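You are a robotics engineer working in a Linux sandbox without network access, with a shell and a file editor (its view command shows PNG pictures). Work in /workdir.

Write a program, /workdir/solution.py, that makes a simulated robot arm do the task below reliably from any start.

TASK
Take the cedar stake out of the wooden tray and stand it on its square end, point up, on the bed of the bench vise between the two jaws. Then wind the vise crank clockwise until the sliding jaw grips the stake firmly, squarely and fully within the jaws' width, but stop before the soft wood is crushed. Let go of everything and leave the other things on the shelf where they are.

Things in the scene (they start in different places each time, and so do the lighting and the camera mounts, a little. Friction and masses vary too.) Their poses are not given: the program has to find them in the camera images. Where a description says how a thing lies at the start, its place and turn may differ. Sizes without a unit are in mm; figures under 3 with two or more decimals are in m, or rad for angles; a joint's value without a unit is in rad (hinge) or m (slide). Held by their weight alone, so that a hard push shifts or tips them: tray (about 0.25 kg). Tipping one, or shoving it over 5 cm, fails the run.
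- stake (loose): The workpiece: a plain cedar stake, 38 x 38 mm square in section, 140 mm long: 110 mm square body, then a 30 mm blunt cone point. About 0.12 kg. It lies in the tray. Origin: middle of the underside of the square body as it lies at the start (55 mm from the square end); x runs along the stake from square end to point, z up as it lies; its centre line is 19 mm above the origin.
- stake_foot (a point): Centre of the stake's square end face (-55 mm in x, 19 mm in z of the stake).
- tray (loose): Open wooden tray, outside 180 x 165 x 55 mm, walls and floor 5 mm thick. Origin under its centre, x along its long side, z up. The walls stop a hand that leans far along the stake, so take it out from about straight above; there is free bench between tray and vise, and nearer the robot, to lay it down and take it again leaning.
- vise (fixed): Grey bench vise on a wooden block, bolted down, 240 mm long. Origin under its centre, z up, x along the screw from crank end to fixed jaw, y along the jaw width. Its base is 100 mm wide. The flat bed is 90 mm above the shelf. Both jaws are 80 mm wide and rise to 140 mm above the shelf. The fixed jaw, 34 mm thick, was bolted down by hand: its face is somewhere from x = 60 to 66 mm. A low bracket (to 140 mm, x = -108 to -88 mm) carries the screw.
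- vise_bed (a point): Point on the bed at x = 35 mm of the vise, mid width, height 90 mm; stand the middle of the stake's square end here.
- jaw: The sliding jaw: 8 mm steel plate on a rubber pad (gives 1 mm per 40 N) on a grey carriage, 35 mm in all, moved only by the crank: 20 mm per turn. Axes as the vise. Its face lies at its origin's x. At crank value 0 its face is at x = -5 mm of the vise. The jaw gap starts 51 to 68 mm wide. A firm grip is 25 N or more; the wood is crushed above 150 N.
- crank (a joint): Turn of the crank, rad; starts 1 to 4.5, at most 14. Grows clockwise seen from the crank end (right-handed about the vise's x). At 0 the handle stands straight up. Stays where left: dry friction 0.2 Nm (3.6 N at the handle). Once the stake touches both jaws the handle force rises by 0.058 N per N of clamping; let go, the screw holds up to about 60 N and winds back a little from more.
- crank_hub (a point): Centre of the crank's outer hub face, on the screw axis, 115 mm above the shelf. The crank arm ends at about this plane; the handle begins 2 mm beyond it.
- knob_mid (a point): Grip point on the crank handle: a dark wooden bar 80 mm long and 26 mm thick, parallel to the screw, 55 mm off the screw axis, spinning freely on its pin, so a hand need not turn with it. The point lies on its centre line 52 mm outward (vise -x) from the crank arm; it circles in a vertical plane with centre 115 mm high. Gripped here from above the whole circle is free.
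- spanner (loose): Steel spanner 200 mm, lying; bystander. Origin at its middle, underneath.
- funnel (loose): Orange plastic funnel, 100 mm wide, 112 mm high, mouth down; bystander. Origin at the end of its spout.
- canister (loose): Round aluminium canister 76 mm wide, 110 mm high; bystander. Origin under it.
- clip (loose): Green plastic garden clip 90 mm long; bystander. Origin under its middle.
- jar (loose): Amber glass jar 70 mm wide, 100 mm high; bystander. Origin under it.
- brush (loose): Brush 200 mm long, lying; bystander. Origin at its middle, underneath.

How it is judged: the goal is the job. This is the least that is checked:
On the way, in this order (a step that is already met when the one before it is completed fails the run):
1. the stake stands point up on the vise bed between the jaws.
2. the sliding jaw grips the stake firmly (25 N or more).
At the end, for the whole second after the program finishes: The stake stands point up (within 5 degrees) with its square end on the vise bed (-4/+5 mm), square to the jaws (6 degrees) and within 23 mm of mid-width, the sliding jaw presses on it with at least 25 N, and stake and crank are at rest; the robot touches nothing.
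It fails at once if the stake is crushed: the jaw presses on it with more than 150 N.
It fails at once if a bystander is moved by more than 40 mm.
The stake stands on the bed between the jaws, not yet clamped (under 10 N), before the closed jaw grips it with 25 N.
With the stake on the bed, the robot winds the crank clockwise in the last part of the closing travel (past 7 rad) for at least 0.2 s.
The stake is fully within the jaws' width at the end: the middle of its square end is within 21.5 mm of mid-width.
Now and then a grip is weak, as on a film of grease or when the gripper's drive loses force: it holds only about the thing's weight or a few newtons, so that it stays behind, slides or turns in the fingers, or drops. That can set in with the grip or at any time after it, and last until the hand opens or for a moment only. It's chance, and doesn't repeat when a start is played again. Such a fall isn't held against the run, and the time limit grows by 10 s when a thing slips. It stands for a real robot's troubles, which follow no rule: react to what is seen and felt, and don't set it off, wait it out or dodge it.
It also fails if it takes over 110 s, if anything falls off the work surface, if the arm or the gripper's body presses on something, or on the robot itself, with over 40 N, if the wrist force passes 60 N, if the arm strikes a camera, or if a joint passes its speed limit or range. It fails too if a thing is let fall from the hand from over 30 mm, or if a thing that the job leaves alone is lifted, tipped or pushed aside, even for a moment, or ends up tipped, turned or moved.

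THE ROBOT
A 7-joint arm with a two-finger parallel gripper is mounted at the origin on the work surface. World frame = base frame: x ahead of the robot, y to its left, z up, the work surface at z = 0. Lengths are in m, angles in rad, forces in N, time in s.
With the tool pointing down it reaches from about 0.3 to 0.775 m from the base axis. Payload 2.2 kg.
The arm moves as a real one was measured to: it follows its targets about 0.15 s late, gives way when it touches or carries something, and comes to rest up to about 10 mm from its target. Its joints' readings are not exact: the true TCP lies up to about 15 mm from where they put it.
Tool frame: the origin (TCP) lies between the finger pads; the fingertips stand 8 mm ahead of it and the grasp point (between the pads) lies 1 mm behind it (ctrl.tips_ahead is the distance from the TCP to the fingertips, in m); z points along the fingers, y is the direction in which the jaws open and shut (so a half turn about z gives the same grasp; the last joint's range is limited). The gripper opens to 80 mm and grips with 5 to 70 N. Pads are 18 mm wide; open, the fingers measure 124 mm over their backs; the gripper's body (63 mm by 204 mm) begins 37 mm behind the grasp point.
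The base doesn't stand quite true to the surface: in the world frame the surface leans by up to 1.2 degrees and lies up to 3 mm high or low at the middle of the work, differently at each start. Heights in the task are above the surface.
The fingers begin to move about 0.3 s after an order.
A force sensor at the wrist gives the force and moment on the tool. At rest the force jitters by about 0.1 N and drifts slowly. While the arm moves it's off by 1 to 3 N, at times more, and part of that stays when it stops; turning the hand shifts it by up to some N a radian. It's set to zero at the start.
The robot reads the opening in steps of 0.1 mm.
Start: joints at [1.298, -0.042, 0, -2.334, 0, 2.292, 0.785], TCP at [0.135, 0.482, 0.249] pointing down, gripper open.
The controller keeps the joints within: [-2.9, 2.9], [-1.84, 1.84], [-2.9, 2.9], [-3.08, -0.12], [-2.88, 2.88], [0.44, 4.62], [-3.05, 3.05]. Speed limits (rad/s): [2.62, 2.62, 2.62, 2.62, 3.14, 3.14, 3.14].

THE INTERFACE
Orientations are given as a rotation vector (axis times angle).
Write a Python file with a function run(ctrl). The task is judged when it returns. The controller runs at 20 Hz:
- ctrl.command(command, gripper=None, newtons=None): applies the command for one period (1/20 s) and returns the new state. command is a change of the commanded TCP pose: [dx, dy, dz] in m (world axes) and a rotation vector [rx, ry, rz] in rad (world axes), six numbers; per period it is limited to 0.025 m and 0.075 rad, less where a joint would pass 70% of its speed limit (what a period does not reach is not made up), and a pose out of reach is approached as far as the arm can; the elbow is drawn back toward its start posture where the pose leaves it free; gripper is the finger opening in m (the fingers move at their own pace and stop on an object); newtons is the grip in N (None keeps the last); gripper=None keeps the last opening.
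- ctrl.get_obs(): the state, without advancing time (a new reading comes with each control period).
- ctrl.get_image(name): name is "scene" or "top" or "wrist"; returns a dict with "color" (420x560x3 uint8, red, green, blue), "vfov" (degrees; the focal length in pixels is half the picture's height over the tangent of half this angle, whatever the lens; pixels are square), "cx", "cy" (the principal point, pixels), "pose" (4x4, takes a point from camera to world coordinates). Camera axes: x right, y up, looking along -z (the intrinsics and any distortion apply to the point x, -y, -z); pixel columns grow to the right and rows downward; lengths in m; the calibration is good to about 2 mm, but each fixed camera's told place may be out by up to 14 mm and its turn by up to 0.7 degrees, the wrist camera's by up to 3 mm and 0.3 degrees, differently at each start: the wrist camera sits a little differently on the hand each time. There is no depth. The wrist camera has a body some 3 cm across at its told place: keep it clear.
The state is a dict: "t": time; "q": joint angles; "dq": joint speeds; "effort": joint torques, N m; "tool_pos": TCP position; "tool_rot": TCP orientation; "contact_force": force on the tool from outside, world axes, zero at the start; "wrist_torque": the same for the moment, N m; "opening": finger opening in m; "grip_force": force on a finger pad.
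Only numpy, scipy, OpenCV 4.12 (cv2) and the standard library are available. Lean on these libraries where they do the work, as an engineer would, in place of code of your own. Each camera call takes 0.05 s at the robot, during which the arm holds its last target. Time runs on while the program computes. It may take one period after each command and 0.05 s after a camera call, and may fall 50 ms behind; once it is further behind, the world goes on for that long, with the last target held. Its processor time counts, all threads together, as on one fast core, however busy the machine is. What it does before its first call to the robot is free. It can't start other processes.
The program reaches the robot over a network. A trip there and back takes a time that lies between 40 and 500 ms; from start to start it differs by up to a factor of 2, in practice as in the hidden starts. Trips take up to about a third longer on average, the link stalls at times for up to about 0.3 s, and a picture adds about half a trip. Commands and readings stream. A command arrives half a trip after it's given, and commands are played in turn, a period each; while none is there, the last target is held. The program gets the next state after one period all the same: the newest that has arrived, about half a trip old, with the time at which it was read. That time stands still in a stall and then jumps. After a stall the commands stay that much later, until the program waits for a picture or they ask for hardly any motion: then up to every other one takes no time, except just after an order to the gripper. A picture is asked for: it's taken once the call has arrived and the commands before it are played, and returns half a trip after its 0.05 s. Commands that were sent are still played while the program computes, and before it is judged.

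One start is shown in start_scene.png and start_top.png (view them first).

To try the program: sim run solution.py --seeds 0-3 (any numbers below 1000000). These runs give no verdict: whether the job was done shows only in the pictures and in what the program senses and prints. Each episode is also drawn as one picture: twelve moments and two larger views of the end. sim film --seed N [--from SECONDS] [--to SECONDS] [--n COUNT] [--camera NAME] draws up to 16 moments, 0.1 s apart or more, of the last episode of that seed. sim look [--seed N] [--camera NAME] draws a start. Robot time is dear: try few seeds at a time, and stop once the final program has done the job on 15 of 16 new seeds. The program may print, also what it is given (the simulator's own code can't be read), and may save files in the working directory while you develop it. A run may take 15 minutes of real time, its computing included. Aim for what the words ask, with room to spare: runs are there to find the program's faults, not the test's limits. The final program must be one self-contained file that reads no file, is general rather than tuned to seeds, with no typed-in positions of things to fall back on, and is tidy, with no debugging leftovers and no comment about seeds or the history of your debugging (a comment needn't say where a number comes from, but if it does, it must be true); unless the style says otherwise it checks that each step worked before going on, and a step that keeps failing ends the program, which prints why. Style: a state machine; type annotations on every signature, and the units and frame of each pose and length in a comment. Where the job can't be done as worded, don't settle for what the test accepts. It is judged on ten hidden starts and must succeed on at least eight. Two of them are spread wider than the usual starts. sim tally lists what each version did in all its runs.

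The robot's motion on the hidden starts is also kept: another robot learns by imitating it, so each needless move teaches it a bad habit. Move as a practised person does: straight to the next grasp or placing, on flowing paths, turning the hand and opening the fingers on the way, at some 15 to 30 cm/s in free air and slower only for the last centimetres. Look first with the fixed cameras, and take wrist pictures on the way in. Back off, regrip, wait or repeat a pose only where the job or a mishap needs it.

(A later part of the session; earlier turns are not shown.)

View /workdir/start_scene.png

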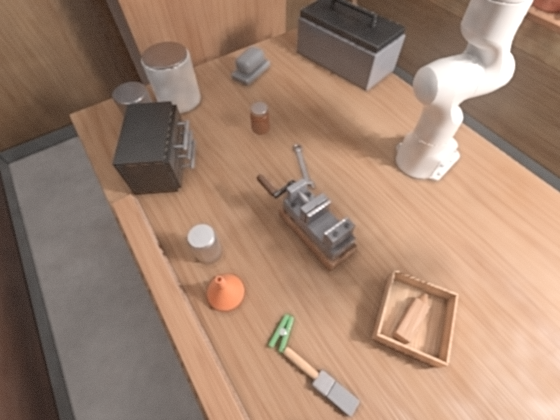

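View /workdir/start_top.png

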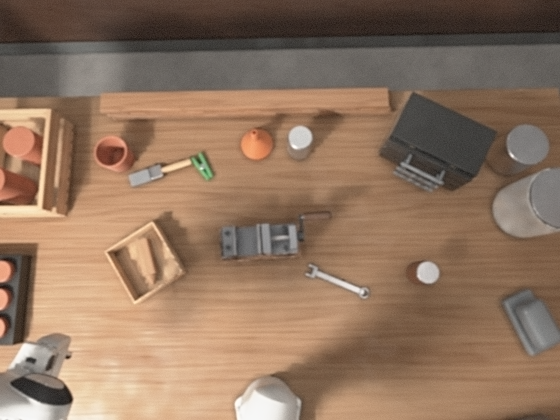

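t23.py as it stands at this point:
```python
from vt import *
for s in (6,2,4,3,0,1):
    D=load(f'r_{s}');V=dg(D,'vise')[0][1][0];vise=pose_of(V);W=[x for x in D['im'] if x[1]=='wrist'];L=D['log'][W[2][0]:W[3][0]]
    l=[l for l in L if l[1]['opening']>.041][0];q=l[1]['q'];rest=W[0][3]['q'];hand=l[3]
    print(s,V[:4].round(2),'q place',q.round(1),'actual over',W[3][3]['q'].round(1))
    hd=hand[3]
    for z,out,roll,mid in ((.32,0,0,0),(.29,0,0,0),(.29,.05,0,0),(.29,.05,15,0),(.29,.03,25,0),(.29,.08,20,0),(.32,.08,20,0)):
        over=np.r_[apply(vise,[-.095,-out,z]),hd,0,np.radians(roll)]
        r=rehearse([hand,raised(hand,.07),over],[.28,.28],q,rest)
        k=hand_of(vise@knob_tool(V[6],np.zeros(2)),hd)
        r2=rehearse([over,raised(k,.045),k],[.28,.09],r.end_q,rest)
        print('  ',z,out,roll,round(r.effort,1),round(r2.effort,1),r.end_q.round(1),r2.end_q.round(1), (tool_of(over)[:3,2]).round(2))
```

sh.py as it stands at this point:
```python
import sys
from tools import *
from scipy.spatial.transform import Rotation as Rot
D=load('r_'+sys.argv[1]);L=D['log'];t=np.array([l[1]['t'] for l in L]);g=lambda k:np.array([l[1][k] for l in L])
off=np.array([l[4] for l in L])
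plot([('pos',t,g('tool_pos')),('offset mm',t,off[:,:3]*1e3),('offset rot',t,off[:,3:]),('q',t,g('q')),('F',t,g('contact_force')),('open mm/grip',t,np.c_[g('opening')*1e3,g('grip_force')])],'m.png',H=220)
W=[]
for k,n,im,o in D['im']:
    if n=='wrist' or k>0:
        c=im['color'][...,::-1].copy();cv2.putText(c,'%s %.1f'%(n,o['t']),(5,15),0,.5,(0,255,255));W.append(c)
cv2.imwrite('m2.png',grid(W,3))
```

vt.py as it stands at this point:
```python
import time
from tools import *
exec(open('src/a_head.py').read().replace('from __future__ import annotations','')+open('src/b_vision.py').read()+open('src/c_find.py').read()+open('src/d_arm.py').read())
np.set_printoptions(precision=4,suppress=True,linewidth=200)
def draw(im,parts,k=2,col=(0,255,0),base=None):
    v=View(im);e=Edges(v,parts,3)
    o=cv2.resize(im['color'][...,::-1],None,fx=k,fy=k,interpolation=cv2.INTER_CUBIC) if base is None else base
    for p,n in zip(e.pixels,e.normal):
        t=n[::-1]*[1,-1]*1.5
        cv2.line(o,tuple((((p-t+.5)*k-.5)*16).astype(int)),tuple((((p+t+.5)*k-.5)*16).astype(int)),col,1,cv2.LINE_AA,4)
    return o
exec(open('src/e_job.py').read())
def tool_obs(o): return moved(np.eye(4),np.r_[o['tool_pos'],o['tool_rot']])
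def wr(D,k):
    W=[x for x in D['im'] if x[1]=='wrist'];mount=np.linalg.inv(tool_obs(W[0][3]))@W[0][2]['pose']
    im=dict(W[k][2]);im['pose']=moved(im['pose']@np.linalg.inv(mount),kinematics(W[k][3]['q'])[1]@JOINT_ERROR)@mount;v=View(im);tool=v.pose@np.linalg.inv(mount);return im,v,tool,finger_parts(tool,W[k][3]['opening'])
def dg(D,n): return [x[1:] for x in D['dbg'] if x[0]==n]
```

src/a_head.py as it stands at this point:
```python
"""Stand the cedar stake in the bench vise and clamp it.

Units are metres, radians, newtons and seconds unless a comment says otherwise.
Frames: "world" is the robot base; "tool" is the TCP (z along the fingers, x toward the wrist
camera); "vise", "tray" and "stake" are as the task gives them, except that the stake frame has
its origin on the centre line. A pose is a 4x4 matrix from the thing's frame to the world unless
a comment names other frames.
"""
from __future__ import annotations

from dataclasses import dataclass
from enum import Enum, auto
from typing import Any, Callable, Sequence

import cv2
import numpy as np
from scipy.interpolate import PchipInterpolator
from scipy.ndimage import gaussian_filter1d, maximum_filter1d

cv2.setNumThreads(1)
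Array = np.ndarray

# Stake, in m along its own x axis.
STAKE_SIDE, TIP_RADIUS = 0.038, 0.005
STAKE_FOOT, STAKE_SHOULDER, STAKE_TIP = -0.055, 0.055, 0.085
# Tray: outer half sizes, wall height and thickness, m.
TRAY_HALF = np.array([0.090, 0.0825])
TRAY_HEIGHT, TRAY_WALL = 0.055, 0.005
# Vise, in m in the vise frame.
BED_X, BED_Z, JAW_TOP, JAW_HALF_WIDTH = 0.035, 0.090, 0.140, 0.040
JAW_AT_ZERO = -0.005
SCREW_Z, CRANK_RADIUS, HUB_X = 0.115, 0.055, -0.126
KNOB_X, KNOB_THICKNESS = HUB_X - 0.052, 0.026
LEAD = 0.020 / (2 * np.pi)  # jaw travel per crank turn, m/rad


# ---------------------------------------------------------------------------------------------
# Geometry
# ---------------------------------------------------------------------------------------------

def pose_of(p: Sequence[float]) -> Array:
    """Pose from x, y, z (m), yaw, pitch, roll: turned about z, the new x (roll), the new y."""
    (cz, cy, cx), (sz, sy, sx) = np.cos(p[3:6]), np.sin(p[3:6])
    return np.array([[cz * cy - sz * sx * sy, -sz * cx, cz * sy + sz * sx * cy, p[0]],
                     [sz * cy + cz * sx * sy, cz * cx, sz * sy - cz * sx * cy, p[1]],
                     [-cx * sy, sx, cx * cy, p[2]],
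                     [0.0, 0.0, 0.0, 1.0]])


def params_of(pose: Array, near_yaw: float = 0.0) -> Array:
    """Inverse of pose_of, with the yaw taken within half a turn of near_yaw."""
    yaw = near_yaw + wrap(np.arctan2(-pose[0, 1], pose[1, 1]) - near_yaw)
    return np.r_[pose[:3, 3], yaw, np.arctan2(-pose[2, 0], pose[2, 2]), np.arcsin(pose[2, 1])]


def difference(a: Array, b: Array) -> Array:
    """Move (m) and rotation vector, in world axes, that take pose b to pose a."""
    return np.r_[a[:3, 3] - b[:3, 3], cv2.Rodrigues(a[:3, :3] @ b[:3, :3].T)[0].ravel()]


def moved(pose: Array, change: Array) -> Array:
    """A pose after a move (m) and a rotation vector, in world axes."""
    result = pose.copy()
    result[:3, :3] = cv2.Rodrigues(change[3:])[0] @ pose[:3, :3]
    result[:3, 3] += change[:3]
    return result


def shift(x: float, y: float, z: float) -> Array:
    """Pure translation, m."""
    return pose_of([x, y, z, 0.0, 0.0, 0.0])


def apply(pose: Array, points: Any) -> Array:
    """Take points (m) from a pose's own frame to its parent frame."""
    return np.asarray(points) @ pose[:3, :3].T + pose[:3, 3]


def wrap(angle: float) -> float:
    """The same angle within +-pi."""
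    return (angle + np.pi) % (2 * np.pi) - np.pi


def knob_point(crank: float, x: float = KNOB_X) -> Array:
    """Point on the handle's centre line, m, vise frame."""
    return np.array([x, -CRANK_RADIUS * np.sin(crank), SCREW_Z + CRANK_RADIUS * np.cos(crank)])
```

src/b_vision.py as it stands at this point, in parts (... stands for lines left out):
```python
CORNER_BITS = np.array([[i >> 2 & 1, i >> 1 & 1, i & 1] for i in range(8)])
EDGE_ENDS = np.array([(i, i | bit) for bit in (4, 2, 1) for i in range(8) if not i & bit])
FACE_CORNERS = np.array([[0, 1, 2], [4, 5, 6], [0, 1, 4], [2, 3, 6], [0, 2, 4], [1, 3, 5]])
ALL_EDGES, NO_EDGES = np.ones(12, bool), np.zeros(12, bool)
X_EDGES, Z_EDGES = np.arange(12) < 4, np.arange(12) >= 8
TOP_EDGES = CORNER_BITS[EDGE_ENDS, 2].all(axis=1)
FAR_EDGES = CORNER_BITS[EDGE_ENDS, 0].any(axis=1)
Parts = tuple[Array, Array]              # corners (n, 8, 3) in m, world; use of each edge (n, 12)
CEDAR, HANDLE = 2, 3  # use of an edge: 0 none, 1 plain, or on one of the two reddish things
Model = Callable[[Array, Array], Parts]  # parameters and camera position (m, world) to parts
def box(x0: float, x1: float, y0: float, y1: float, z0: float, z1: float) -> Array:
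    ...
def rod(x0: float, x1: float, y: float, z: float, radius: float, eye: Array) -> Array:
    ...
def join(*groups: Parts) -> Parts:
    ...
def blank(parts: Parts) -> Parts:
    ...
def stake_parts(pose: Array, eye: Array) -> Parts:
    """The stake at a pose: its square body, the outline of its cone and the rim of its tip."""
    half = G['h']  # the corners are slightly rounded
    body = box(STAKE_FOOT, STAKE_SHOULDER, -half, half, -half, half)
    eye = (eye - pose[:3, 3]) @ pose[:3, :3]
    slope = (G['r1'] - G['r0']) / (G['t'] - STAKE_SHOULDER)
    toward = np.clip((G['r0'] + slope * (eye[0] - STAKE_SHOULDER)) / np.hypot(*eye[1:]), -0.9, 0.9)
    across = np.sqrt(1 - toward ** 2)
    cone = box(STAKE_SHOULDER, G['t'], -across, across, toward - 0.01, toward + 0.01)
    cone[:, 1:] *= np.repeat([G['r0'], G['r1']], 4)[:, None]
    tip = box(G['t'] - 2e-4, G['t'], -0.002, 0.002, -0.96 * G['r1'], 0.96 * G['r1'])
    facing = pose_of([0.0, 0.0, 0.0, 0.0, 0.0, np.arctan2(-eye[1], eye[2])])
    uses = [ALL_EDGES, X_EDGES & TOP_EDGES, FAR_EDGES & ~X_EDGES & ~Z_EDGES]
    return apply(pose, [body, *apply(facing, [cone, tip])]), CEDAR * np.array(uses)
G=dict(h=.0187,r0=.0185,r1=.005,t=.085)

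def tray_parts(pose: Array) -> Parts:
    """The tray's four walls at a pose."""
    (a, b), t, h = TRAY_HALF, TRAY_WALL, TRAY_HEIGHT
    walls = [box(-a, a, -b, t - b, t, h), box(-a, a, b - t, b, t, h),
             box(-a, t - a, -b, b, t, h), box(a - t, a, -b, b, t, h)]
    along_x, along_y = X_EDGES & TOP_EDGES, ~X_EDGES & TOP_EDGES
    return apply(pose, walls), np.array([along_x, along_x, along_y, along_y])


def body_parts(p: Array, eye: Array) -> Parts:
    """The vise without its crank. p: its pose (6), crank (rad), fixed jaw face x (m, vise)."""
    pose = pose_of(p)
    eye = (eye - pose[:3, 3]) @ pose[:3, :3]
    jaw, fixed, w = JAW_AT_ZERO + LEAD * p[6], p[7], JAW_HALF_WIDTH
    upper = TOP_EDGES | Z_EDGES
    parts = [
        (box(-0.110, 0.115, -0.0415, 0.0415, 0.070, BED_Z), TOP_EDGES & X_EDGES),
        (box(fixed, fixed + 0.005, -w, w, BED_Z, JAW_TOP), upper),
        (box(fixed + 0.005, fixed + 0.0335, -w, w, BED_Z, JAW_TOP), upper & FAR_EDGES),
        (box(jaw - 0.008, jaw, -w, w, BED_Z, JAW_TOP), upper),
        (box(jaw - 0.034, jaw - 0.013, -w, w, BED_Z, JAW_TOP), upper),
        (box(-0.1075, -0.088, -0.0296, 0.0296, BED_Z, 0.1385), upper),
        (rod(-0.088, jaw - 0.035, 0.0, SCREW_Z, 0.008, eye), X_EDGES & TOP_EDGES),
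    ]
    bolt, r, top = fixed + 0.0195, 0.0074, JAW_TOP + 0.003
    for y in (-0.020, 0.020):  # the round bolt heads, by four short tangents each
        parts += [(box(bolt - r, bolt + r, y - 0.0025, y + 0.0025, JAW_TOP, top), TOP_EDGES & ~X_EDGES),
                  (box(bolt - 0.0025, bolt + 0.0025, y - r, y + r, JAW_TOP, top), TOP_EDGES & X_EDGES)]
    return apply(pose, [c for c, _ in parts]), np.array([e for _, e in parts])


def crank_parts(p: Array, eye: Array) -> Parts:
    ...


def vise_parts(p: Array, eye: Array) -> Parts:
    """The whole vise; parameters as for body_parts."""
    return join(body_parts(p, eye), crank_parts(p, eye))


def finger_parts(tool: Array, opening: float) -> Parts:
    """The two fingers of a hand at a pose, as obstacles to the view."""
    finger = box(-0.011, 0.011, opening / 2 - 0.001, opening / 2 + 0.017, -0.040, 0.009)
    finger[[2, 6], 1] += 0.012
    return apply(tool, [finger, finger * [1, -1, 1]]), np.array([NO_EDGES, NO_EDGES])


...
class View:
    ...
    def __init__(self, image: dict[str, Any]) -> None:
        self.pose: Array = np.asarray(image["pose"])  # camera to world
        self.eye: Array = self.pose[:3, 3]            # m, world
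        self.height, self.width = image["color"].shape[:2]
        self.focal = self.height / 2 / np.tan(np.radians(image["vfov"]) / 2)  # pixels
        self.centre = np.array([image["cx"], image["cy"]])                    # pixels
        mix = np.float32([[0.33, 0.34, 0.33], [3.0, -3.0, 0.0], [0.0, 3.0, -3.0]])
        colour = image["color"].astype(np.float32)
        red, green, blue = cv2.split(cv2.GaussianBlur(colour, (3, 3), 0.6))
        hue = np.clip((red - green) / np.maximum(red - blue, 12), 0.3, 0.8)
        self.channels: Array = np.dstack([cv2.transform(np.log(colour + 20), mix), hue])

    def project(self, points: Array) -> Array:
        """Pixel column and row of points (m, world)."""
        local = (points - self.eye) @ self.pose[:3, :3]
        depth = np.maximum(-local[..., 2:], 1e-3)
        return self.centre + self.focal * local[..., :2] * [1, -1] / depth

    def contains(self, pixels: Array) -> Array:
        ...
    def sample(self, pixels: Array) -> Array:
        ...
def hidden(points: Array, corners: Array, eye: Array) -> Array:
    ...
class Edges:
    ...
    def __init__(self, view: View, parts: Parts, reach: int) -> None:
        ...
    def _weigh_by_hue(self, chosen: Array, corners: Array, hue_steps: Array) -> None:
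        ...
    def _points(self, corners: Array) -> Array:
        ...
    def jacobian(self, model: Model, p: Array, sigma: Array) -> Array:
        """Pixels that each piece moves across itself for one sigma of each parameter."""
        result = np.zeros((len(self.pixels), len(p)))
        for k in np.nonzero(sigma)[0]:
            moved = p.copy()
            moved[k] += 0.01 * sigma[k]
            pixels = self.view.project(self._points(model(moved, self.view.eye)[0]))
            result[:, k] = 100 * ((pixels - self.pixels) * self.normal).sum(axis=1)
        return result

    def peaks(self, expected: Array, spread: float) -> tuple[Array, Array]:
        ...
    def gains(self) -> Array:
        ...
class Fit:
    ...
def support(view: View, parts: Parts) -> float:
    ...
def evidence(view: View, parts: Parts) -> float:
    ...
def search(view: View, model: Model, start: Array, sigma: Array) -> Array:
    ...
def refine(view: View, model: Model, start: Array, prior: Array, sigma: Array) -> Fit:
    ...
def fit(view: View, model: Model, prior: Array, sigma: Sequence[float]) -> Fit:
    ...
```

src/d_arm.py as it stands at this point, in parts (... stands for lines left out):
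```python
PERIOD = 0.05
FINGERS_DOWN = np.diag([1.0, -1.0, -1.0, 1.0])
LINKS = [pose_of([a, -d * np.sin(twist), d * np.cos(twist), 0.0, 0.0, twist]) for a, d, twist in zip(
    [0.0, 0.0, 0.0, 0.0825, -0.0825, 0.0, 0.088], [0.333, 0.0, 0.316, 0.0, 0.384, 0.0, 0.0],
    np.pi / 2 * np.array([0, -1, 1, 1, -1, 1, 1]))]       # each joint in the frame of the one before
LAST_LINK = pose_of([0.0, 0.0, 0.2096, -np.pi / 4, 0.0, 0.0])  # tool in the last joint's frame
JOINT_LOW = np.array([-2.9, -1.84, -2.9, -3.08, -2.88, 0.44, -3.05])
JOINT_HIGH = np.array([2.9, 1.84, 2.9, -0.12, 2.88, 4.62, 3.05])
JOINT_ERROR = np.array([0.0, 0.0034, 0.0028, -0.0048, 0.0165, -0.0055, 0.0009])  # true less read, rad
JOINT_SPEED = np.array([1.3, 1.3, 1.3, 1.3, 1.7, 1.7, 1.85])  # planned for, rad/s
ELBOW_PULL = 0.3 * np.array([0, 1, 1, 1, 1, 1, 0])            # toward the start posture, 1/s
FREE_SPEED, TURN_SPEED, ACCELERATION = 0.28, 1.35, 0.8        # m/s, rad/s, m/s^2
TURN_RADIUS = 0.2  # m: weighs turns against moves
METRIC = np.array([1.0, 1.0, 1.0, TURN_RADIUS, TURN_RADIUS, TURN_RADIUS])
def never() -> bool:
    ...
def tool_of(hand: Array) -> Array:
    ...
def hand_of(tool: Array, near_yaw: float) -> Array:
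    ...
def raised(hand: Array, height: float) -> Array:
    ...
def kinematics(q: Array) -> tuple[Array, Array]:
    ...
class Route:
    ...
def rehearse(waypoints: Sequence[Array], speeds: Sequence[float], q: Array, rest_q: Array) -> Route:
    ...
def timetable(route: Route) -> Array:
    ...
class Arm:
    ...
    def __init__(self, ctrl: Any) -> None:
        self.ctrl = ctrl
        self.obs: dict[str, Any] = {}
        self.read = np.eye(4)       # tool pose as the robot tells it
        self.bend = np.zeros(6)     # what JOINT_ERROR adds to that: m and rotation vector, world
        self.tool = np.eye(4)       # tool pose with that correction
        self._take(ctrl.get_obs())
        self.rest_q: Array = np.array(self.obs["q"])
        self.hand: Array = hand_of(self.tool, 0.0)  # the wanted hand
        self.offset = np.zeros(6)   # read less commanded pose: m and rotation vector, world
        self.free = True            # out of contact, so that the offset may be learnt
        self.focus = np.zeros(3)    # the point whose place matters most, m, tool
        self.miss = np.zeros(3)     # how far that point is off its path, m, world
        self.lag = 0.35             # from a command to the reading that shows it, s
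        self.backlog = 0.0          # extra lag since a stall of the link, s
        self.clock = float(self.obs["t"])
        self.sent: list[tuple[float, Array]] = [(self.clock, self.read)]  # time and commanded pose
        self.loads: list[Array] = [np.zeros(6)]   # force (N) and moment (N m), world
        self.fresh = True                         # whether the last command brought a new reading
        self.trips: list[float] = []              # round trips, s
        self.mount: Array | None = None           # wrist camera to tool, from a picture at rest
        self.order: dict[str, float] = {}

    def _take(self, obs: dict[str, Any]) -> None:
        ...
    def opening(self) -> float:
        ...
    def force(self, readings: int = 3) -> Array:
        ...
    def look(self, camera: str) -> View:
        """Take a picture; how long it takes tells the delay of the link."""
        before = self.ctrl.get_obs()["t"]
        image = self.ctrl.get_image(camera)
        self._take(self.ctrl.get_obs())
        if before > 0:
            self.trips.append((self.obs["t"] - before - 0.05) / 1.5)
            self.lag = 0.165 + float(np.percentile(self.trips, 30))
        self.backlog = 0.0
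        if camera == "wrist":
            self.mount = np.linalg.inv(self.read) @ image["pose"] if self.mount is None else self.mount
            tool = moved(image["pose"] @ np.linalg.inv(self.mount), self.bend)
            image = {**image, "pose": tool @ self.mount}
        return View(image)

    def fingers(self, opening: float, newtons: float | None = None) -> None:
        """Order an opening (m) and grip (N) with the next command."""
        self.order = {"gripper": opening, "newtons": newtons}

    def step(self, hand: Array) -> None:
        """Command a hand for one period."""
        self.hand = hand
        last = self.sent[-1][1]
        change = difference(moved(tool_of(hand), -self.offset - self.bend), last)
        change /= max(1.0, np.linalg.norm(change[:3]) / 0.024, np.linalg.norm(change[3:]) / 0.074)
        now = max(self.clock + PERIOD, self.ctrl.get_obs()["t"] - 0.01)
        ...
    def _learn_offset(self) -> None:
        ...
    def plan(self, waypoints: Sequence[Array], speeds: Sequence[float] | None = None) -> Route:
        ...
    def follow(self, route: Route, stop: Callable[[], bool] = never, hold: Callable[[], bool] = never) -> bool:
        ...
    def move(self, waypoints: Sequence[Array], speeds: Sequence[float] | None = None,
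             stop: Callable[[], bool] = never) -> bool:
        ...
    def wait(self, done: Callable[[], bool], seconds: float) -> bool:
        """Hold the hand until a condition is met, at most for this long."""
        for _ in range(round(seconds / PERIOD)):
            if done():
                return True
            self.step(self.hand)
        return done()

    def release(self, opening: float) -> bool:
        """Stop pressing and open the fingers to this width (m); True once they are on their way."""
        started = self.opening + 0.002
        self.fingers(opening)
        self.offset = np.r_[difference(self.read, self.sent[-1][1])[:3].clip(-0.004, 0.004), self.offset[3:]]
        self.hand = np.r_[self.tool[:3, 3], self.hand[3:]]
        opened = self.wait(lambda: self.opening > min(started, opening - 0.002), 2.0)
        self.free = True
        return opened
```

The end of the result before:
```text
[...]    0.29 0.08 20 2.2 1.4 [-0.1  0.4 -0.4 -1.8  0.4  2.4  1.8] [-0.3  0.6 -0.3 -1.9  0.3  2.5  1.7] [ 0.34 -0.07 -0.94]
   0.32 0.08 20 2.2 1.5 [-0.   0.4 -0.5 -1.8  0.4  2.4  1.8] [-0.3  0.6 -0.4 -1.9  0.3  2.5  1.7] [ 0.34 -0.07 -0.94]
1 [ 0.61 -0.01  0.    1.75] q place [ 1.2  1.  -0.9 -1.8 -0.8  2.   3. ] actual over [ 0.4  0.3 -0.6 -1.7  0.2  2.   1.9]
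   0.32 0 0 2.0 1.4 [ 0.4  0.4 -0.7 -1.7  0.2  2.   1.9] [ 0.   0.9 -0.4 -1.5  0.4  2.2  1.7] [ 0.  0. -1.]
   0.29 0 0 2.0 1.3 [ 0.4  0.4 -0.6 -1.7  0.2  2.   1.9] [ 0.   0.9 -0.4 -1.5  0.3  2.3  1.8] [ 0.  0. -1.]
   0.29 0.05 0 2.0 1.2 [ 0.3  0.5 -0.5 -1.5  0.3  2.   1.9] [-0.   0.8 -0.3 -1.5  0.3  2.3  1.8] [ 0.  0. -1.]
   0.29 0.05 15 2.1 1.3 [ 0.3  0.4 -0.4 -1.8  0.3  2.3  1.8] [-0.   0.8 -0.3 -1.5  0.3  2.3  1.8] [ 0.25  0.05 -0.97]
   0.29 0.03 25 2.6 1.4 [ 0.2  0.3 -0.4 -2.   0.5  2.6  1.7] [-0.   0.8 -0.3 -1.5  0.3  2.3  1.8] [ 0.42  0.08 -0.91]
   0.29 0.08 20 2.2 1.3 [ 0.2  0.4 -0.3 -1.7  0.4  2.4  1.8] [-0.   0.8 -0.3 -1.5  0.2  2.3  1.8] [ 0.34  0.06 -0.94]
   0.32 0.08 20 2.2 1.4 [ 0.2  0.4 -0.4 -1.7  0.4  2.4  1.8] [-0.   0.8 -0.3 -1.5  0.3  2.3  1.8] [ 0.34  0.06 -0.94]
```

```bash
cd /workdir && sed -i 's/for z,out,roll,mid in (.*):/for z,out,roll,mid in ((.32,0,0,0),(.30,.03,-10,0),(.30,.045,-15,0),(.30,.06,-20,0),(.30,.075,-25,0),(.29,.09,-30,0),(.29,.11,-35,0)):/' t23.py && python3 t23.py | cut -c1-120
```

```text
6 [ 0.42 -0.04  0.01  1.51] q place [ 1.6  0.9 -1.2 -2.4 -0.5  2.   3. ] actual over [ 2.   0.4 -2.4 -2.4  0.3  2.1  1.8
   0.32 0 0 2.4 1.3 [ 2.2  0.4 -2.6 -2.4  0.2  2.1  1.9] [ 1.8 -0.3 -2.3 -2.3 -0.3  2.5  2.2] [ 0.  0. -1.]
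   0.3 0.03 -10 2.0 1.2 [ 2.   0.2 -2.3 -2.2  0.1  1.9  2. ] [ 1.7 -0.3 -2.2 -2.3 -0.4  2.5  2.2] [-0.17  0.01 -0.98]
   0.3 0.045 -15 1.9 1.3 [ 1.8  0.  -2.1 -2.1 -0.   1.8  2.1] [ 1.6 -0.3 -2.1 -2.3 -0.5  2.5  2.3] [-0.26  0.02 -0.97]
   0.3 0.06 -20 2.1 1.3 [ 1.7 -0.2 -1.9 -2.  -0.3  1.7  2.3] [ 1.6 -0.4 -2.  -2.3 -0.5  2.4  2.3] [-0.34  0.02 -0.94]
   0.3 0.075 -25 25.0 1.3 [ 1.7 -1.1 -1.5 -1.8 -0.9  1.2  2.8] [ 1.3 -1.1 -1.7 -2.2 -1.2  1.9  2.7] [-0.42  0.03 -0.91]
   0.29 0.09 -30 3.1 1.6 [ 0.6  0.5 -1.  -1.7  0.2  1.5  1.9] [ 0.4  0.3 -0.9 -2.3  0.4  2.5  1.7] [-0.5   0.03 -0.87]
   0.29 0.11 -35 3.1 1.8 [ 0.5  0.6 -0.9 -1.5  0.2  1.3  1.9] [ 0.4  0.3 -0.8 -2.3  0.4  2.5  1.7] [-0.57  0.03 -0.82]
2 [ 0.42 -0.21 -0.    1.4 ] q place [ 1.3  1.1 -1.3 -2.4 -0.5  2.3  3. ] actual over [ 1.4  0.2 -2.1 -2.2  0.2  2.1  1.7
   0.32 0 0 2.0 1.7 [ 1.7  0.2 -2.4 -2.2  0.1  2.1  1.8] [ 1.7 -0.7 -2.4 -2.1 -0.7  2.5  2.2] [ 0.  0. -1.]
   0.3 0.03 -10 2.2 1.4 [ 1.4 -0.2 -1.9 -2.  -0.3  1.9  2.1] [ 1.5 -0.8 -2.3 -2.1 -0.9  2.4  2.3] [-0.17  0.03 -0.98]
   0.3 0.045 -15 6.7 1.4 [ 1.5 -0.4 -1.9 -1.9 -0.5  1.7  2.3] [ 1.5 -0.8 -2.2 -2.1 -0.9  2.4  2.4] [-0.26  0.04 -0.97]
   0.3 0.06 -20 3.3 1.5 [ 0.3  0.4 -1.  -1.8  0.2  1.7  1.8] [-0.2  0.6 -0.6 -2.1  0.6  2.6  1.4] [-0.34  0.06 -0.94]
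   0.3 0.075 -25 3.2 1.6 [ 0.2  0.5 -1.  -1.6  0.2  1.6  1.8] [-0.2  0.6 -0.5 -2.1  0.6  2.6  1.4] [-0.42  0.07 -0.91]
   0.29 0.09 -30 3.1 1.7 [ 0.1  0.7 -0.9 -1.5  0.2  1.4  1.8] [-0.2  0.6 -0.5 -2.1  0.6  2.6  1.4] [-0.49  0.08 -0.87]
   0.29 0.11 -35 3.4 2.0 [ 0.   0.8 -0.8 -1.2  0.2  1.3  1.8] [-0.2  0.6 -0.5 -2.1  0.5  2.6  1.4] [-0.57  0.1  -0.82]
4 [ 0.44 -0.14  0.01  1.55] q place [ 1.5  1.1 -1.3 -2.4 -0.5  2.3  3. ] actual over [ 1.7  0.2 -2.2 -2.2  0.2  2.1  1.7
   0.32 0 0 2.1 1.5 [ 1.9  0.2 -2.4 -2.2  0.2  2.1  1.8] [ 1.6 -0.4 -2.4 -2.4 -0.6  2.6  2.1] [ 0.  0. -1.]
   0.3 0.03 -10 2.1 1.5 [ 1.6 -0.1 -2.  -2.  -0.2  1.9  2.1] [ 1.5 -0.5 -2.3 -2.3 -0.7  2.6  2.2] [-0.17  0.   -0.98]
   0.3 0.045 -15 2.7 1.7 [ 1.6 -0.4 -1.9 -1.9 -0.4  1.7  2.3] [ 1.4 -0.6 -2.1 -2.3 -0.9  2.5  2.3] [-0.26  0.   -0.97]
   0.3 0.06 -20 3.5 1.7 [ 0.5  0.4 -1.1 -1.8  0.2  1.7  1.8] [ 0.1  0.4 -0.7 -2.4  0.5  2.6  1.3] [-0.34  0.01 -0.94]
   0.3 0.075 -25 3.2 1.8 [ 0.4  0.5 -1.  -1.6  0.2  1.5  1.8] [ 0.1  0.4 -0.7 -2.4  0.5  2.6  1.4] [-0.42  0.01 -0.91]
   0.29 0.09 -30 3.2 2.0 [ 0.3  0.6 -0.9 -1.5  0.2  1.4  1.8] [ 0.   0.4 -0.7 -2.4  0.5  2.6  1.4] [-0.5   0.01 -0.87]
   0.29 0.11 -35 3.4 2.3 [ 0.2  0.8 -0.8 -1.3  0.2  1.3  1.8] [ 0.   0.4 -0.6 -2.4  0.5  2.6  1.4] [-0.57  0.01 -0.82]
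3 [ 0.48 -0.11 -0.    1.6 ] q place [ 1.5  1.1 -1.2 -2.4 -0.5  2.3  3. ] actual over [ 1.6  0.1 -2.1 -2.2  0.2  2.1  1.8
   0.32 0 0 2.0 1.6 [ 1.8  0.1 -2.3 -2.2  0.1  2.1  1.8] [ 1.9 -0.7 -2.4 -2.  -0.8  2.5  2.3] [ 0.  0. -1.]
   0.3 0.03 -10 2.6 1.4 [ 1.6 -0.4 -1.8 -2.  -0.4  1.8  2.3] [ 1.8 -0.8 -2.2 -2.  -0.9  2.4  2.4] [-0.17 -0.01 -0.98]
   0.3 0.045 -15 3.1 1.4 [ 0.6  0.4 -1.1 -1.8  0.2  1.8  1.8] [ 0.1  0.6 -0.6 -2.   0.6  2.5  1.4] [-0.26 -0.01 -0.97]
   0.3 0.06 -20 3.0 1.5 [ 0.5  0.5 -1.  -1.7  0.2  1.7  1.8] [ 0.   0.6 -0.5 -2.   0.6  2.5  1.4] [-0.34 -0.01 -0.94]
   0.3 0.075 -25 3.0 1.6 [ 0.4  0.6 -0.9 -1.5  0.2  1.5  1.8] [ 0.   0.6 -0.5 -2.   0.6  2.5  1.4] [-0.42 -0.01 -0.91]
   0.29 0.09 -30 3.0 1.8 [ 0.3  0.7 -0.8 -1.4  0.2  1.4  1.8] [ 0.   0.6 -0.5 -2.1  0.5  2.6  1.5] [-0.5  -0.02 -0.87]
   0.29 0.11 -35 3.4 2.1 [ 0.2  0.8 -0.8 -1.1  0.2  1.2  1.8] [-0.   0.6 -0.5 -2.1  0.5  2.6  1.5] [-0.57 -0.02 -0.82]
0 [ 0.57 -0.2   0.    1.38] q place [ 0.9  1.  -1.  -1.8 -0.7  2.   3. ] actual over [ 0.1  0.3 -0.7 -1.8  0.2  2.   1.9
   0.32 0 0 2.0 1.4 [ 0.2  0.3 -0.8 -1.8  0.2  2.   1.9] [-0.2  0.6 -0.4 -1.9  0.4  2.5  1.6] [ 0.  0. -1.]
   0.3 0.03 -10 2.0 1.5 [ 0.   0.5 -0.6 -1.5  0.2  1.7  1.9] [-0.3  0.6 -0.4 -1.9  0.4  2.5  1.7] [-0.17  0.03 -0.98]
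   0.3 0.045 -15 2.1 1.6 [-0.1  0.7 -0.6 -1.2  0.2  1.6  1.9] [-0.3  0.6 -0.4 -1.9  0.4  2.5  1.7] [-0.25  0.05 -0.97]
   0.3 0.06 -20 2.5 2.0 [-0.2  0.8 -0.5 -0.9  0.3  1.4  2. ] [-0.3  0.6 -0.4 -1.9  0.4  2.5  1.7] [-0.34  0.07 -0.94]
   0.3 0.075 -25 5.6 141.4 [-0.4  1.2 -0.4 -0.2  0.3  1.   2. ] [-0.5  1.8 -2.9 -0.1  2.9  1.5  1.8] [-0.41  0.08 -0.91]
   0.29 0.09 -30 17.0 2137.8 [-0.4  1.2 -0.3 -0.1  0.2  0.9  2.1] [ 2.9  1.8 -0.3 -0.1 -2.9  4.6 -3. ] [-0.49  0.1  -0.8
   0.29 0.11 -35 62.3 14.3 [-0.   0.4 -0.5 -1.8  0.1  1.5  1.9] [-0.3  0.6 -0.3 -1.9  0.3  2.5  1.7] [-0.56  0.11 -0.82]
1 [ 0.61 -0.01  0.    1.75] q place [ 1.2  1.  -0.9 -1.8 -0.8  2.   3. ] actual over [ 0.4  0.3 -0.6 -1.7  0.2  2.   1.9
   0.32 0 0 2.0 1.4 [ 0.4  0.4 -0.7 -1.7  0.2  2.   1.9] [ 0.   0.9 -0.4 -1.5  0.4  2.2  1.7] [ 0.  0. -1.]
   0.3 0.03 -10 2.0 1.3 [ 0.3  0.6 -0.6 -1.4  0.2  1.7  1.9] [ 0.   0.9 -0.3 -1.5  0.3  2.3  1.8] [-0.17 -0.03 -0.98]
   0.3 0.045 -15 2.2 1.4 [ 0.2  0.7 -0.5 -1.1  0.2  1.5  1.9] [ 0.   0.9 -0.3 -1.5  0.3  2.3  1.8] [-0.25 -0.05 -0.97]
   0.3 0.06 -20 2.9 1.6 [ 0.1  0.9 -0.5 -0.8  0.2  1.3  1.9] [-0.   0.8 -0.3 -1.5  0.3  2.3  1.8] [-0.34 -0.06 -0.94]
   0.3 0.075 -25 12.2 3.3 [ 0.2  0.8 -0.4 -1.   0.2  1.3  1.9] [-0.   0.8 -0.3 -1.5  0.3  2.3  1.8] [-0.42 -0.08 -0.91]
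   0.29 0.09 -30 36.5 162.0 [ 0.3  0.7 -0.5 -1.3  0.1  1.4  1.9] [-0.2  1.6 -1.8 -0.1  1.8  1.6  1.9] [-0.49 -0.09 -0.87
   0.29 0.11 -35 141.6 198.0 [ 0.7 -0.2 -0.5 -3.1 -0.   2.1  1.8] [-0.2  1.7 -1.9 -0.1  1.9  1.6  1.9] [-0.56 -0.1  -0.8
```

```bash
cd /workdir && python3 sh.py 6
```

View /workdir/m.png

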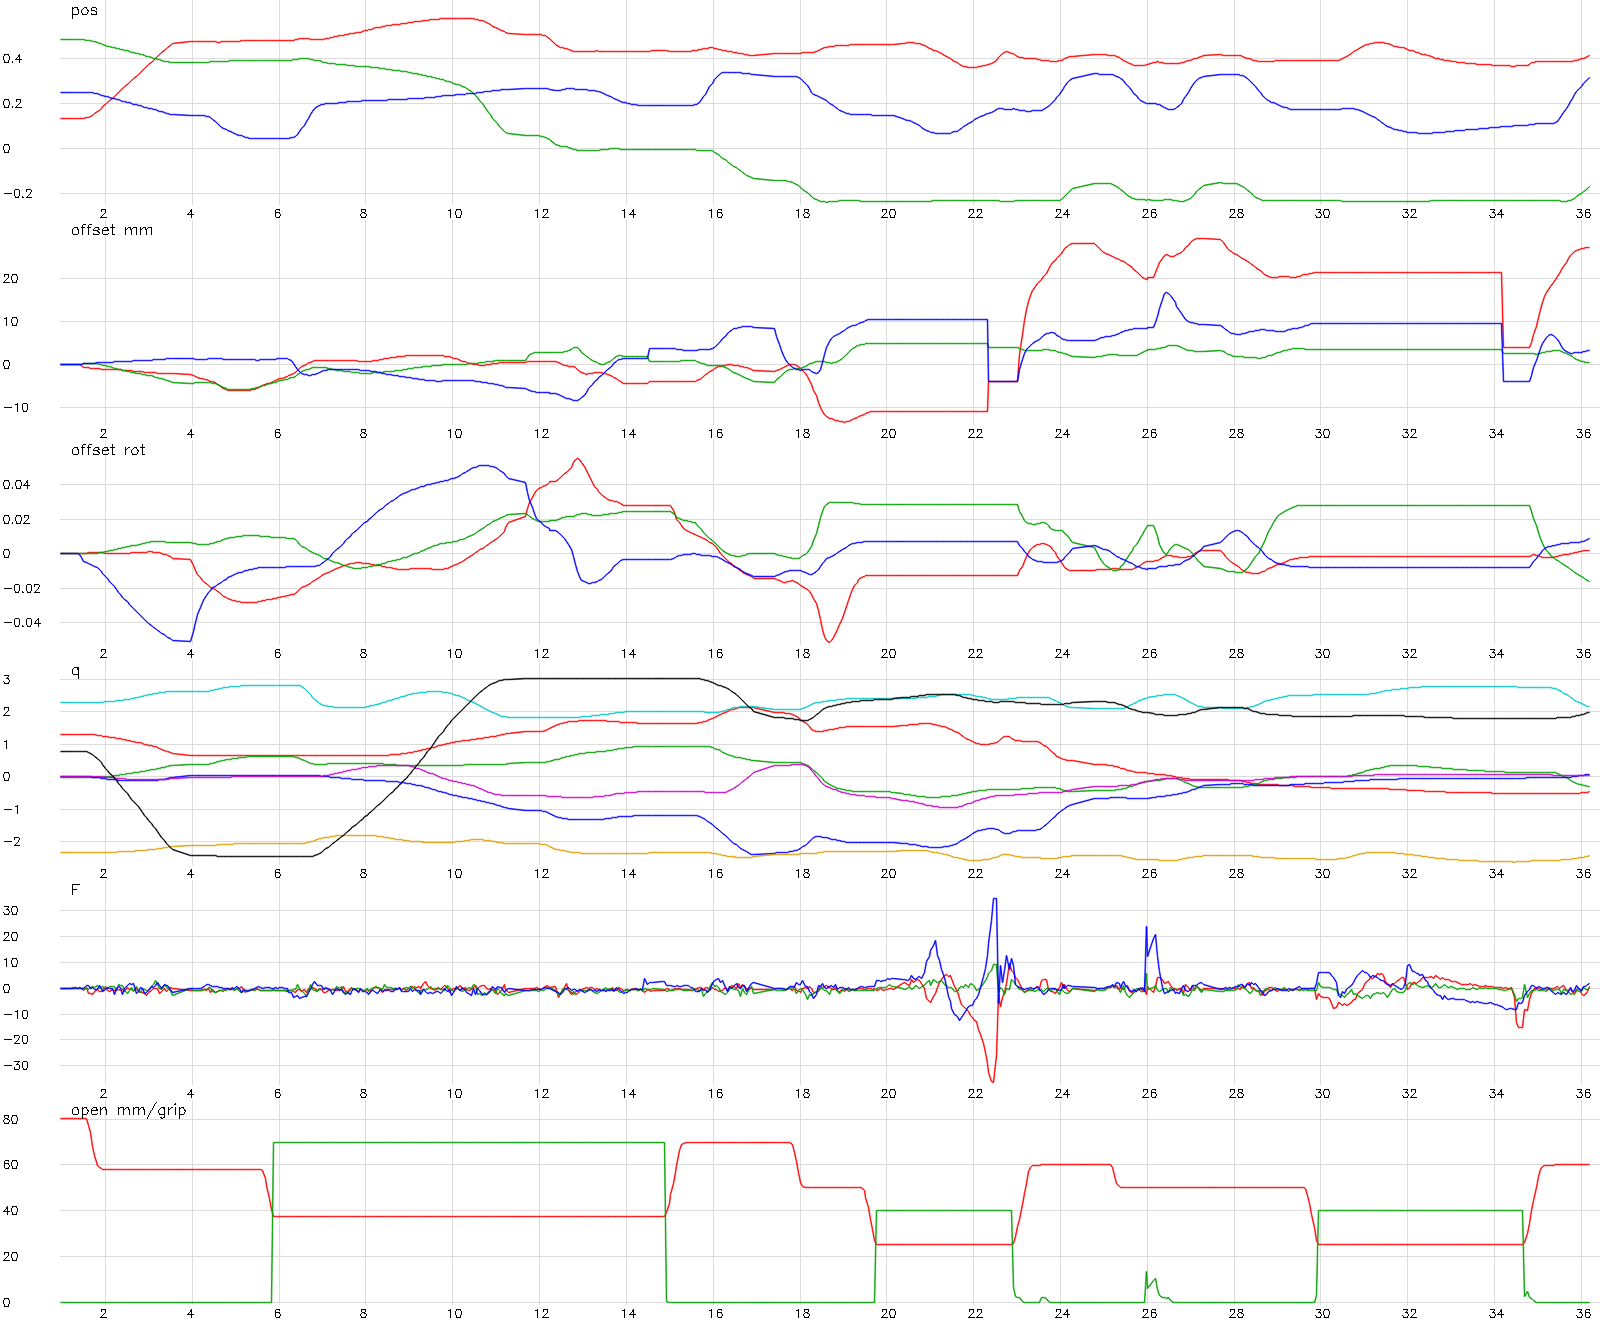

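```bash
cd /workdir && cat > t24.py <<'E'
from vt import *
q0=np.array([1.298,-.042,0,-2.334,0,2.292,.785]);h0=hand_of(kinematics(q0)[0],0)
for s in range(8):
    D=load(f'r_{s}');print(dg(D,'stake')[0][1][0][:4].round(2))
for xy in ((.45,.38),(.58,.25),(.4,.25)):
  for yaw in np.arange(-1.5,-2.9,-.2):
    o=[]
    for y in (yaw,yaw+2*np.pi):
        g=np.r_[xy,.032,y,LEAN,0];t=time.time();r=rehearse([h0,raised(g,.11)],[.28],q0,q0);t=time.time()-t;r2=rehearse([raised(g,.11),g],[.15],r.end_q,q0)
        o.append((round(r.effort,1),round(r2.effort,1),round(abs(y+1.57)/1.35,1),r2.end_q.round(1),np.linalg.norm(difference(kinematics(r2.end_q)[0],tool_of(g))*METRIC).round(4)))
    print(xy,round(yaw,1),*o[0],'|',*o[1],round(t,3))
E
python3 t24.py
```

```text
[ 0.48  0.46  0.04 -0.03]
[ 0.47  0.39  0.03 -0.25]
[0.45 0.36 0.03 0.3 ]
[ 0.55  0.25  0.03 -0.01]
[ 0.51  0.34  0.03 -1.96]
[0.56 0.35 0.03 0.07]
[ 0.5   0.41  0.03 -2.37]
[ 0.47  0.34  0.03 -0.18]
(0.45, 0.38) -1.5 2.6 0.8 0.1 [ 0.9  0.6 -0.2 -2.1  0.5  2.7  2.6] 0.0001 | 6.5 0.8 4.7 [ 0.1  0.7  0.5 -2.1 -0.5  2.7 -3. ] 0.0001 0.007
(0.45, 0.38) -1.7 2.8 0.8 0.1 [ 0.9  0.6 -0.2 -2.1  0.5  2.8  2.8] 0.0001 | 5.5 0.8 4.6 [ 0.4  0.6  0.3 -2.1 -0.2  2.8 -3. ] 0.0001 0.007
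(0.45, 0.38) -1.9 3.2 0.8 0.2 [ 1.   0.6 -0.2 -2.1  0.6  2.8  2.9] 0.0001 | 4.0 0.8 4.4 [ 0.6  0.6  0.1 -2.1  0.1  2.8 -3. ] 0.0001 0.008
(0.45, 0.38) -2.1 4.1 0.8 0.4 [ 1.3  0.7 -0.5 -2.1  0.9  2.7  2.9] 0.0002 | 3.8 0.8 4.3 [ 0.7  0.6  0.  -2.1  0.1  2.9 -2.8] 0.0001 0.007
(0.45, 0.38) -2.3 5.1 0.8 0.5 [ 1.6  0.9 -0.9 -2.   1.2  2.5  3. ] 0.0001 | 3.5 0.8 4.1 [ 0.7  0.6  0.  -2.1  0.   2.9 -2.5] 0.0001 0.008
(0.45, 0.38) -2.5 22.5 316.7 0.7 [-0.   1.6  1.4 -1.5  1.4  4.5  1.7] 0.0087 | 3.3 0.8 4.0 [ 0.7  0.6 -0.  -2.1 -0.   2.9 -2.3] 0.0001 0.007
(0.45, 0.38) -2.7 159.0 253.2 0.8 [ 2.9  0.5 -2.9 -2.1  1.5  2.9  3. ] 0.8361 | 3.0 0.8 3.8 [ 0.7  0.6 -0.  -2.1 -0.   2.9 -2. ] 0.0001 0.007
(0.58, 0.25) -1.5 2.4 0.8 0.1 [ 0.6  0.7 -0.2 -1.9  0.5  2.6  2.3] 0.0001 | 8.2 0.8 4.7 [-0.5  1.1  1.  -1.8 -1.   2.3 -3. ] 0.0001 0.007
(0.58, 0.25) -1.7 2.6 0.8 0.1 [ 0.6  0.7 -0.2 -1.9  0.5  2.6  2.5] 0.0001 | 7.1 0.8 4.6 [-0.2  0.8  0.6 -1.9 -0.6  2.6 -3. ] 0.0001 0.007
(0.58, 0.25) -1.9 2.8 0.8 0.2 [ 0.6  0.7 -0.2 -1.9  0.5  2.7  2.7] 0.0001 | 6.1 0.8 4.4 [ 0.   0.7  0.4 -1.9 -0.3  2.7 -3. ] 0.0001 0.007
(0.58, 0.25) -2.1 3.0 0.8 0.4 [ 0.6  0.7 -0.2 -1.9  0.5  2.7  2.9] 0.0001 | 4.7 0.8 4.3 [ 0.3  0.7  0.1 -2.   0.   2.7 -3. ] 0.0001 0.007
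(0.58, 0.25) -2.3 3.6 0.8 0.5 [ 0.8  0.7 -0.4 -1.9  0.7  2.6  3. ] 0.0001 | 4.0 0.8 4.1 [ 0.4  0.7 -0.  -2.   0.2  2.8 -2.9] 0.0001 0.007
(0.58, 0.25) -2.5 4.5 0.8 0.7 [ 1.1  0.9 -0.7 -1.9  1.1  2.5  3. ] 0.0001 | 3.7 0.8 4.0 [ 0.4  0.7 -0.  -2.   0.1  2.8 -2.7] 0.0001 0.007
(0.58, 0.25) -2.7 7.5 27.2 0.8 [ 1.6  1.8 -1.5 -2.   1.9  1.6  3. ] 0.0544 | 3.4 0.8 3.8 [ 0.5  0.7 -0.1 -2.   0.1  2.8 -2.5] 0.0001 0.007
(0.4, 0.25) -1.5 2.5 0.8 0.1 [ 0.7  0.4 -0.1 -2.5  0.7  2.9  2.3] 0.0002 | 93.0 0.9 4.7 [-0.3  0.6  0.7 -2.4 -0.9  2.8 -2.9] 0.0003 0.007
(0.4, 0.25) -1.7 2.7 0.8 0.1 [ 0.7  0.4 -0.  -2.5  0.7  2.9  2.5] 0.0002 | 22.9 1.0 4.6 [-0.1  0.5  0.5 -2.5 -0.7  2.9 -2.8] 0.0003 0.007
(0.4, 0.25) -1.9 2.9 0.8 0.2 [ 0.7  0.4 -0.  -2.5  0.6  3.   2.7] 0.0002 | 17.9 0.9 4.4 [ 0.1  0.5  0.4 -2.5 -0.5  3.  -2.7] 0.0003 0.007
(0.4, 0.25) -2.1 5.9 0.9 0.4 [ 1.1  0.5 -0.4 -2.4  1.1  2.9  2.6] 0.0003 | 4.3 0.8 4.3 [ 0.4  0.4  0.1 -2.5  0.2  3.1 -3. ] 0.0001 0.007
(0.4, 0.25) -2.3 8.9 0.9 0.5 [ 1.4  0.6 -0.6 -2.4  1.2  2.8  2.7] 0.0003 | 4.0 0.8 4.1 [ 0.7  0.4 -0.  -2.5  0.5  3.1 -3. ] 0.0003 0.007
(0.4, 0.25) -2.5 21.6 0.9 0.7 [ 1.6  0.7 -0.9 -2.4  1.4  2.6  2.9] 0.0003 | 3.7 0.8 4.0 [ 0.7  0.4 -0.1 -2.5  0.4  3.1 -2.8] 0.0002 0.007
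(0.4, 0.25) -2.7 34.7 26.8 0.8 [-1.3 -1.   2.  -2.4  1.6  2.4  3. ] 0.0019 | 3.3 0.8 3.8 [ 0.7  0.4 -0.1 -2.5  0.3  3.1 -2.4] 0.0002 0.007
```

```bash
cd /workdir && cp -r src src_v10 && python3 - <<'E'
import re
def sub(fn,a,b,n=1):
    s=open(fn).read();assert s.count(a)>=1,(fn,a);open(fn,'w').write(s.replace(a,b) if n==0 else s.replace(a,b,n))
def between(fn,a,b,new):
    s=open(fn).read();i=s.index(a);j=s.index(b,i);open(fn,'w').write(s[:i]+new+s[j:])
A,B,C,Dd,Ee='src/a_head.py','src/b_vision.py','src/c_find.py','src/d_arm.py','src/e_job.py'
sub(A,"STAKE_SIDE, TIP_RADIUS = 0.038, 0.005","STAKE_SIDE, CONE_RADIUS, TIP_RADIUS = 0.038, 0.0187, 0.005")
between(B,"    half = G['h']","def tray_parts",'''    half = STAKE_SIDE / 2
    body = box(STAKE_FOOT, STAKE_SHOULDER, -half, half, -half, half)
    eye = (eye - pose[:3, 3]) @ pose[:3, :3]
    slope = (TIP_RADIUS - CONE_RADIUS) / (STAKE_TIP - STAKE_SHOULDER)
    toward = np.clip((CONE_RADIUS + slope * (eye[0] - STAKE_SHOULDER)) / np.hypot(*eye[1:]), -0.9, 0.9)
    across = np.sqrt(1 - toward ** 2)
    cone = box(STAKE_SHOULDER, STAKE_TIP, -across, across, toward - 0.01, toward + 0.01)
    cone[:, 1:] *= np.repeat([CONE_RADIUS, TIP_RADIUS], 4)[:, None]
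    tip = box(STAKE_TIP - 2e-4, STAKE_TIP, -0.002, 0.002, -0.96 * TIP_RADIUS, 0.96 * TIP_RADIUS)
    facing = pose_of([0.0, 0.0, 0.0, 0.0, 0.0, np.arctan2(-eye[1], eye[2])])
    uses = [ALL_EDGES, X_EDGES & TOP_EDGES, FAR_EDGES & ~X_EDGES & ~Z_EDGES]
    return apply(pose, [body, *apply(facing, [cone, tip])]), CEDAR * np.array(uses)


''')
sub(B,"(box(jaw - 0.008, jaw, -w, w, BED_Z, JAW_TOP), upper),","(box(jaw - 0.008, jaw, -w, w, BED_Z, JAW_TOP), upper | (FAR_EDGES & ~X_EDGES)),")
sub(B,'''def finger_parts(''','''def pad_parts(tool: Array, opening: float) -> Parts:
    """The two black finger pads of a hand at a pose, with the edges that the wrist camera sees."""
    pad = box(-0.008, 0.0081, opening / 2 + 0.001, opening / 2 + 0.0097, -0.0082, 0.009)
    pad[[5, 7], 0] -= 0.0028
    pad[[3, 7], 1] += 0.001
    seen = [(a, b) in ((4, 6), (5, 7), (6, 7), (2, 6)) for a, b in EDGE_ENDS]
    return apply(tool, [pad, pad * [1, -1, 1]]), np.array([seen, seen])


def finger_parts(''')
sub(B,'''            moved = p.copy()
            moved[k] += 0.01 * sigma[k]
            pixels = self.view.project(self._points(model(moved, self.view.eye)[0]))''','''            nudged = p.copy()
            nudged[k] += 0.01 * sigma[k]
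            pixels = self.view.project(self._points(model(nudged, self.view.eye)[0]))''')
sub(B,'''        self.pose: Array = np.asarray(image["pose"])  # camera to world
        self.eye: Array = self.pose[:3, 3]            # m, world
''','''        self.pose: Array = np.array(image["pose"])  # camera to world
''')
sub(B,'''    def project(self''','''    @property
    def eye(self) -> Array:
        """Where the camera is, m, world."""
        return self.pose[:3, 3]

    def project(self''')
open(C,'a').write('''

def find_changes(before: Sequence[View], after: Sequence[View], near: Array, ignore: Array) -> list[Array]:
    """Stake-shaped things that have turned up around a point (m, world), outside the tray `ignore`."""
    plan = Plan(near[:2] - 0.36, near[:2] + 0.36, 0.004)
    change = np.zeros(plan.xy.shape[:2], np.float32)
    for old, new, weight in zip(before, after, (1.0, 0.5)):
        pixels = plan.pixels(new, STAKE_SIDE * 0.75)
        now = new.sample(pixels)
        step = np.linalg.norm(cv2.GaussianBlur(now - old.sample(pixels), (3, 3), 0.8)[..., :3], axis=-1)
        change += weight * new.contains(pixels) * (1 - greyness(now)) * step ** 2 / (step ** 2 + 0.15 ** 2)
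    in_tray = (abs((plan.xy - ignore[:2, 3]) @ ignore[:2, :2]) < TRAY_HALF - STAKE_SIDE / 2).all(axis=-1)
    allowed = ~in_tray & (np.linalg.norm(plan.xy - near[:2], axis=-1) < 0.28)
    places = plan.best(stake_response(plan, change), np.radians(np.arange(0, 360, 10)), allowed, 2)
    return [np.array([x, y, STAKE_SIDE / 2, yaw, 0.0, 0.0]) for x, y, yaw in places]
''')
between(Dd,"    def release(","        opened =",'''    def release(self, opening: float) -> bool:
        """Stop pressing and open the fingers to this width (m); True once they are on their way."""
        started = self.opening + 0.002
        self.fingers(opening)
        self.hand = np.r_[self.tool[:3, 3], self.hand[3:]]
''')
sub(Dd,'''        self.mount: Array | None = None           # wrist camera to tool, from a picture at rest
''','''        self.told_mount: Array | None = None      # wrist camera to tool, from a picture at rest
        self.mount_error = np.zeros(3)            # true less told place of that camera, m, tool
        self.sighted = np.eye(4)                  # tool pose at the last wrist picture
''')
between(Dd,'''        if camera == "wrist":''',"    def fingers",'''        if camera == "wrist":
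            if self.told_mount is None:
                self.told_mount = np.linalg.inv(self.read) @ image["pose"]
            self.sighted = moved(image["pose"] @ np.linalg.inv(self.told_mount), self.bend)
            image = {**image, "pose": self.sighted @ shift(*self.mount_error) @ self.told_mount}
        return View(image)

    def calibrate(self, view: View) -> None:
        """Learn from the finger pads in a wrist picture where the camera really sits."""
        found = fit(view, lambda p, eye: pad_parts(self.sighted @ shift(*-p), self.opening),
                    np.zeros(3), [0.0012, 0.0015, 0.0008])
        dbg('pads', found)
        if found.score > 0.2:
            self.mount_error += found.p
            view.pose[:3, 3] += self.sighted[:3, :3] @ found.p

''')
E
cat >> /dev/null; python3 - <<'E'
import os;os.chdir('/workdir')
exec(open('vt.py').read())
D=load('p_20');print([(x[0] if isinstance(x,tuple) else x) for x in D][:5] if not isinstance(D,dict) else D.keys())
D=load('r_0');print([(x[1],x[2]['pose'][:3,3]) for x in D['im'][:3]])
E
```

```text
dict_keys(['obs', 'top', 'scene'])
[('wrist', array([0.1755, 0.5499, 0.3328])), ('top', array([ 0.3482, -0.083 ,  1.2491])), ('scene', array([0.7757, 0.307 , 0.8626]))]
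```

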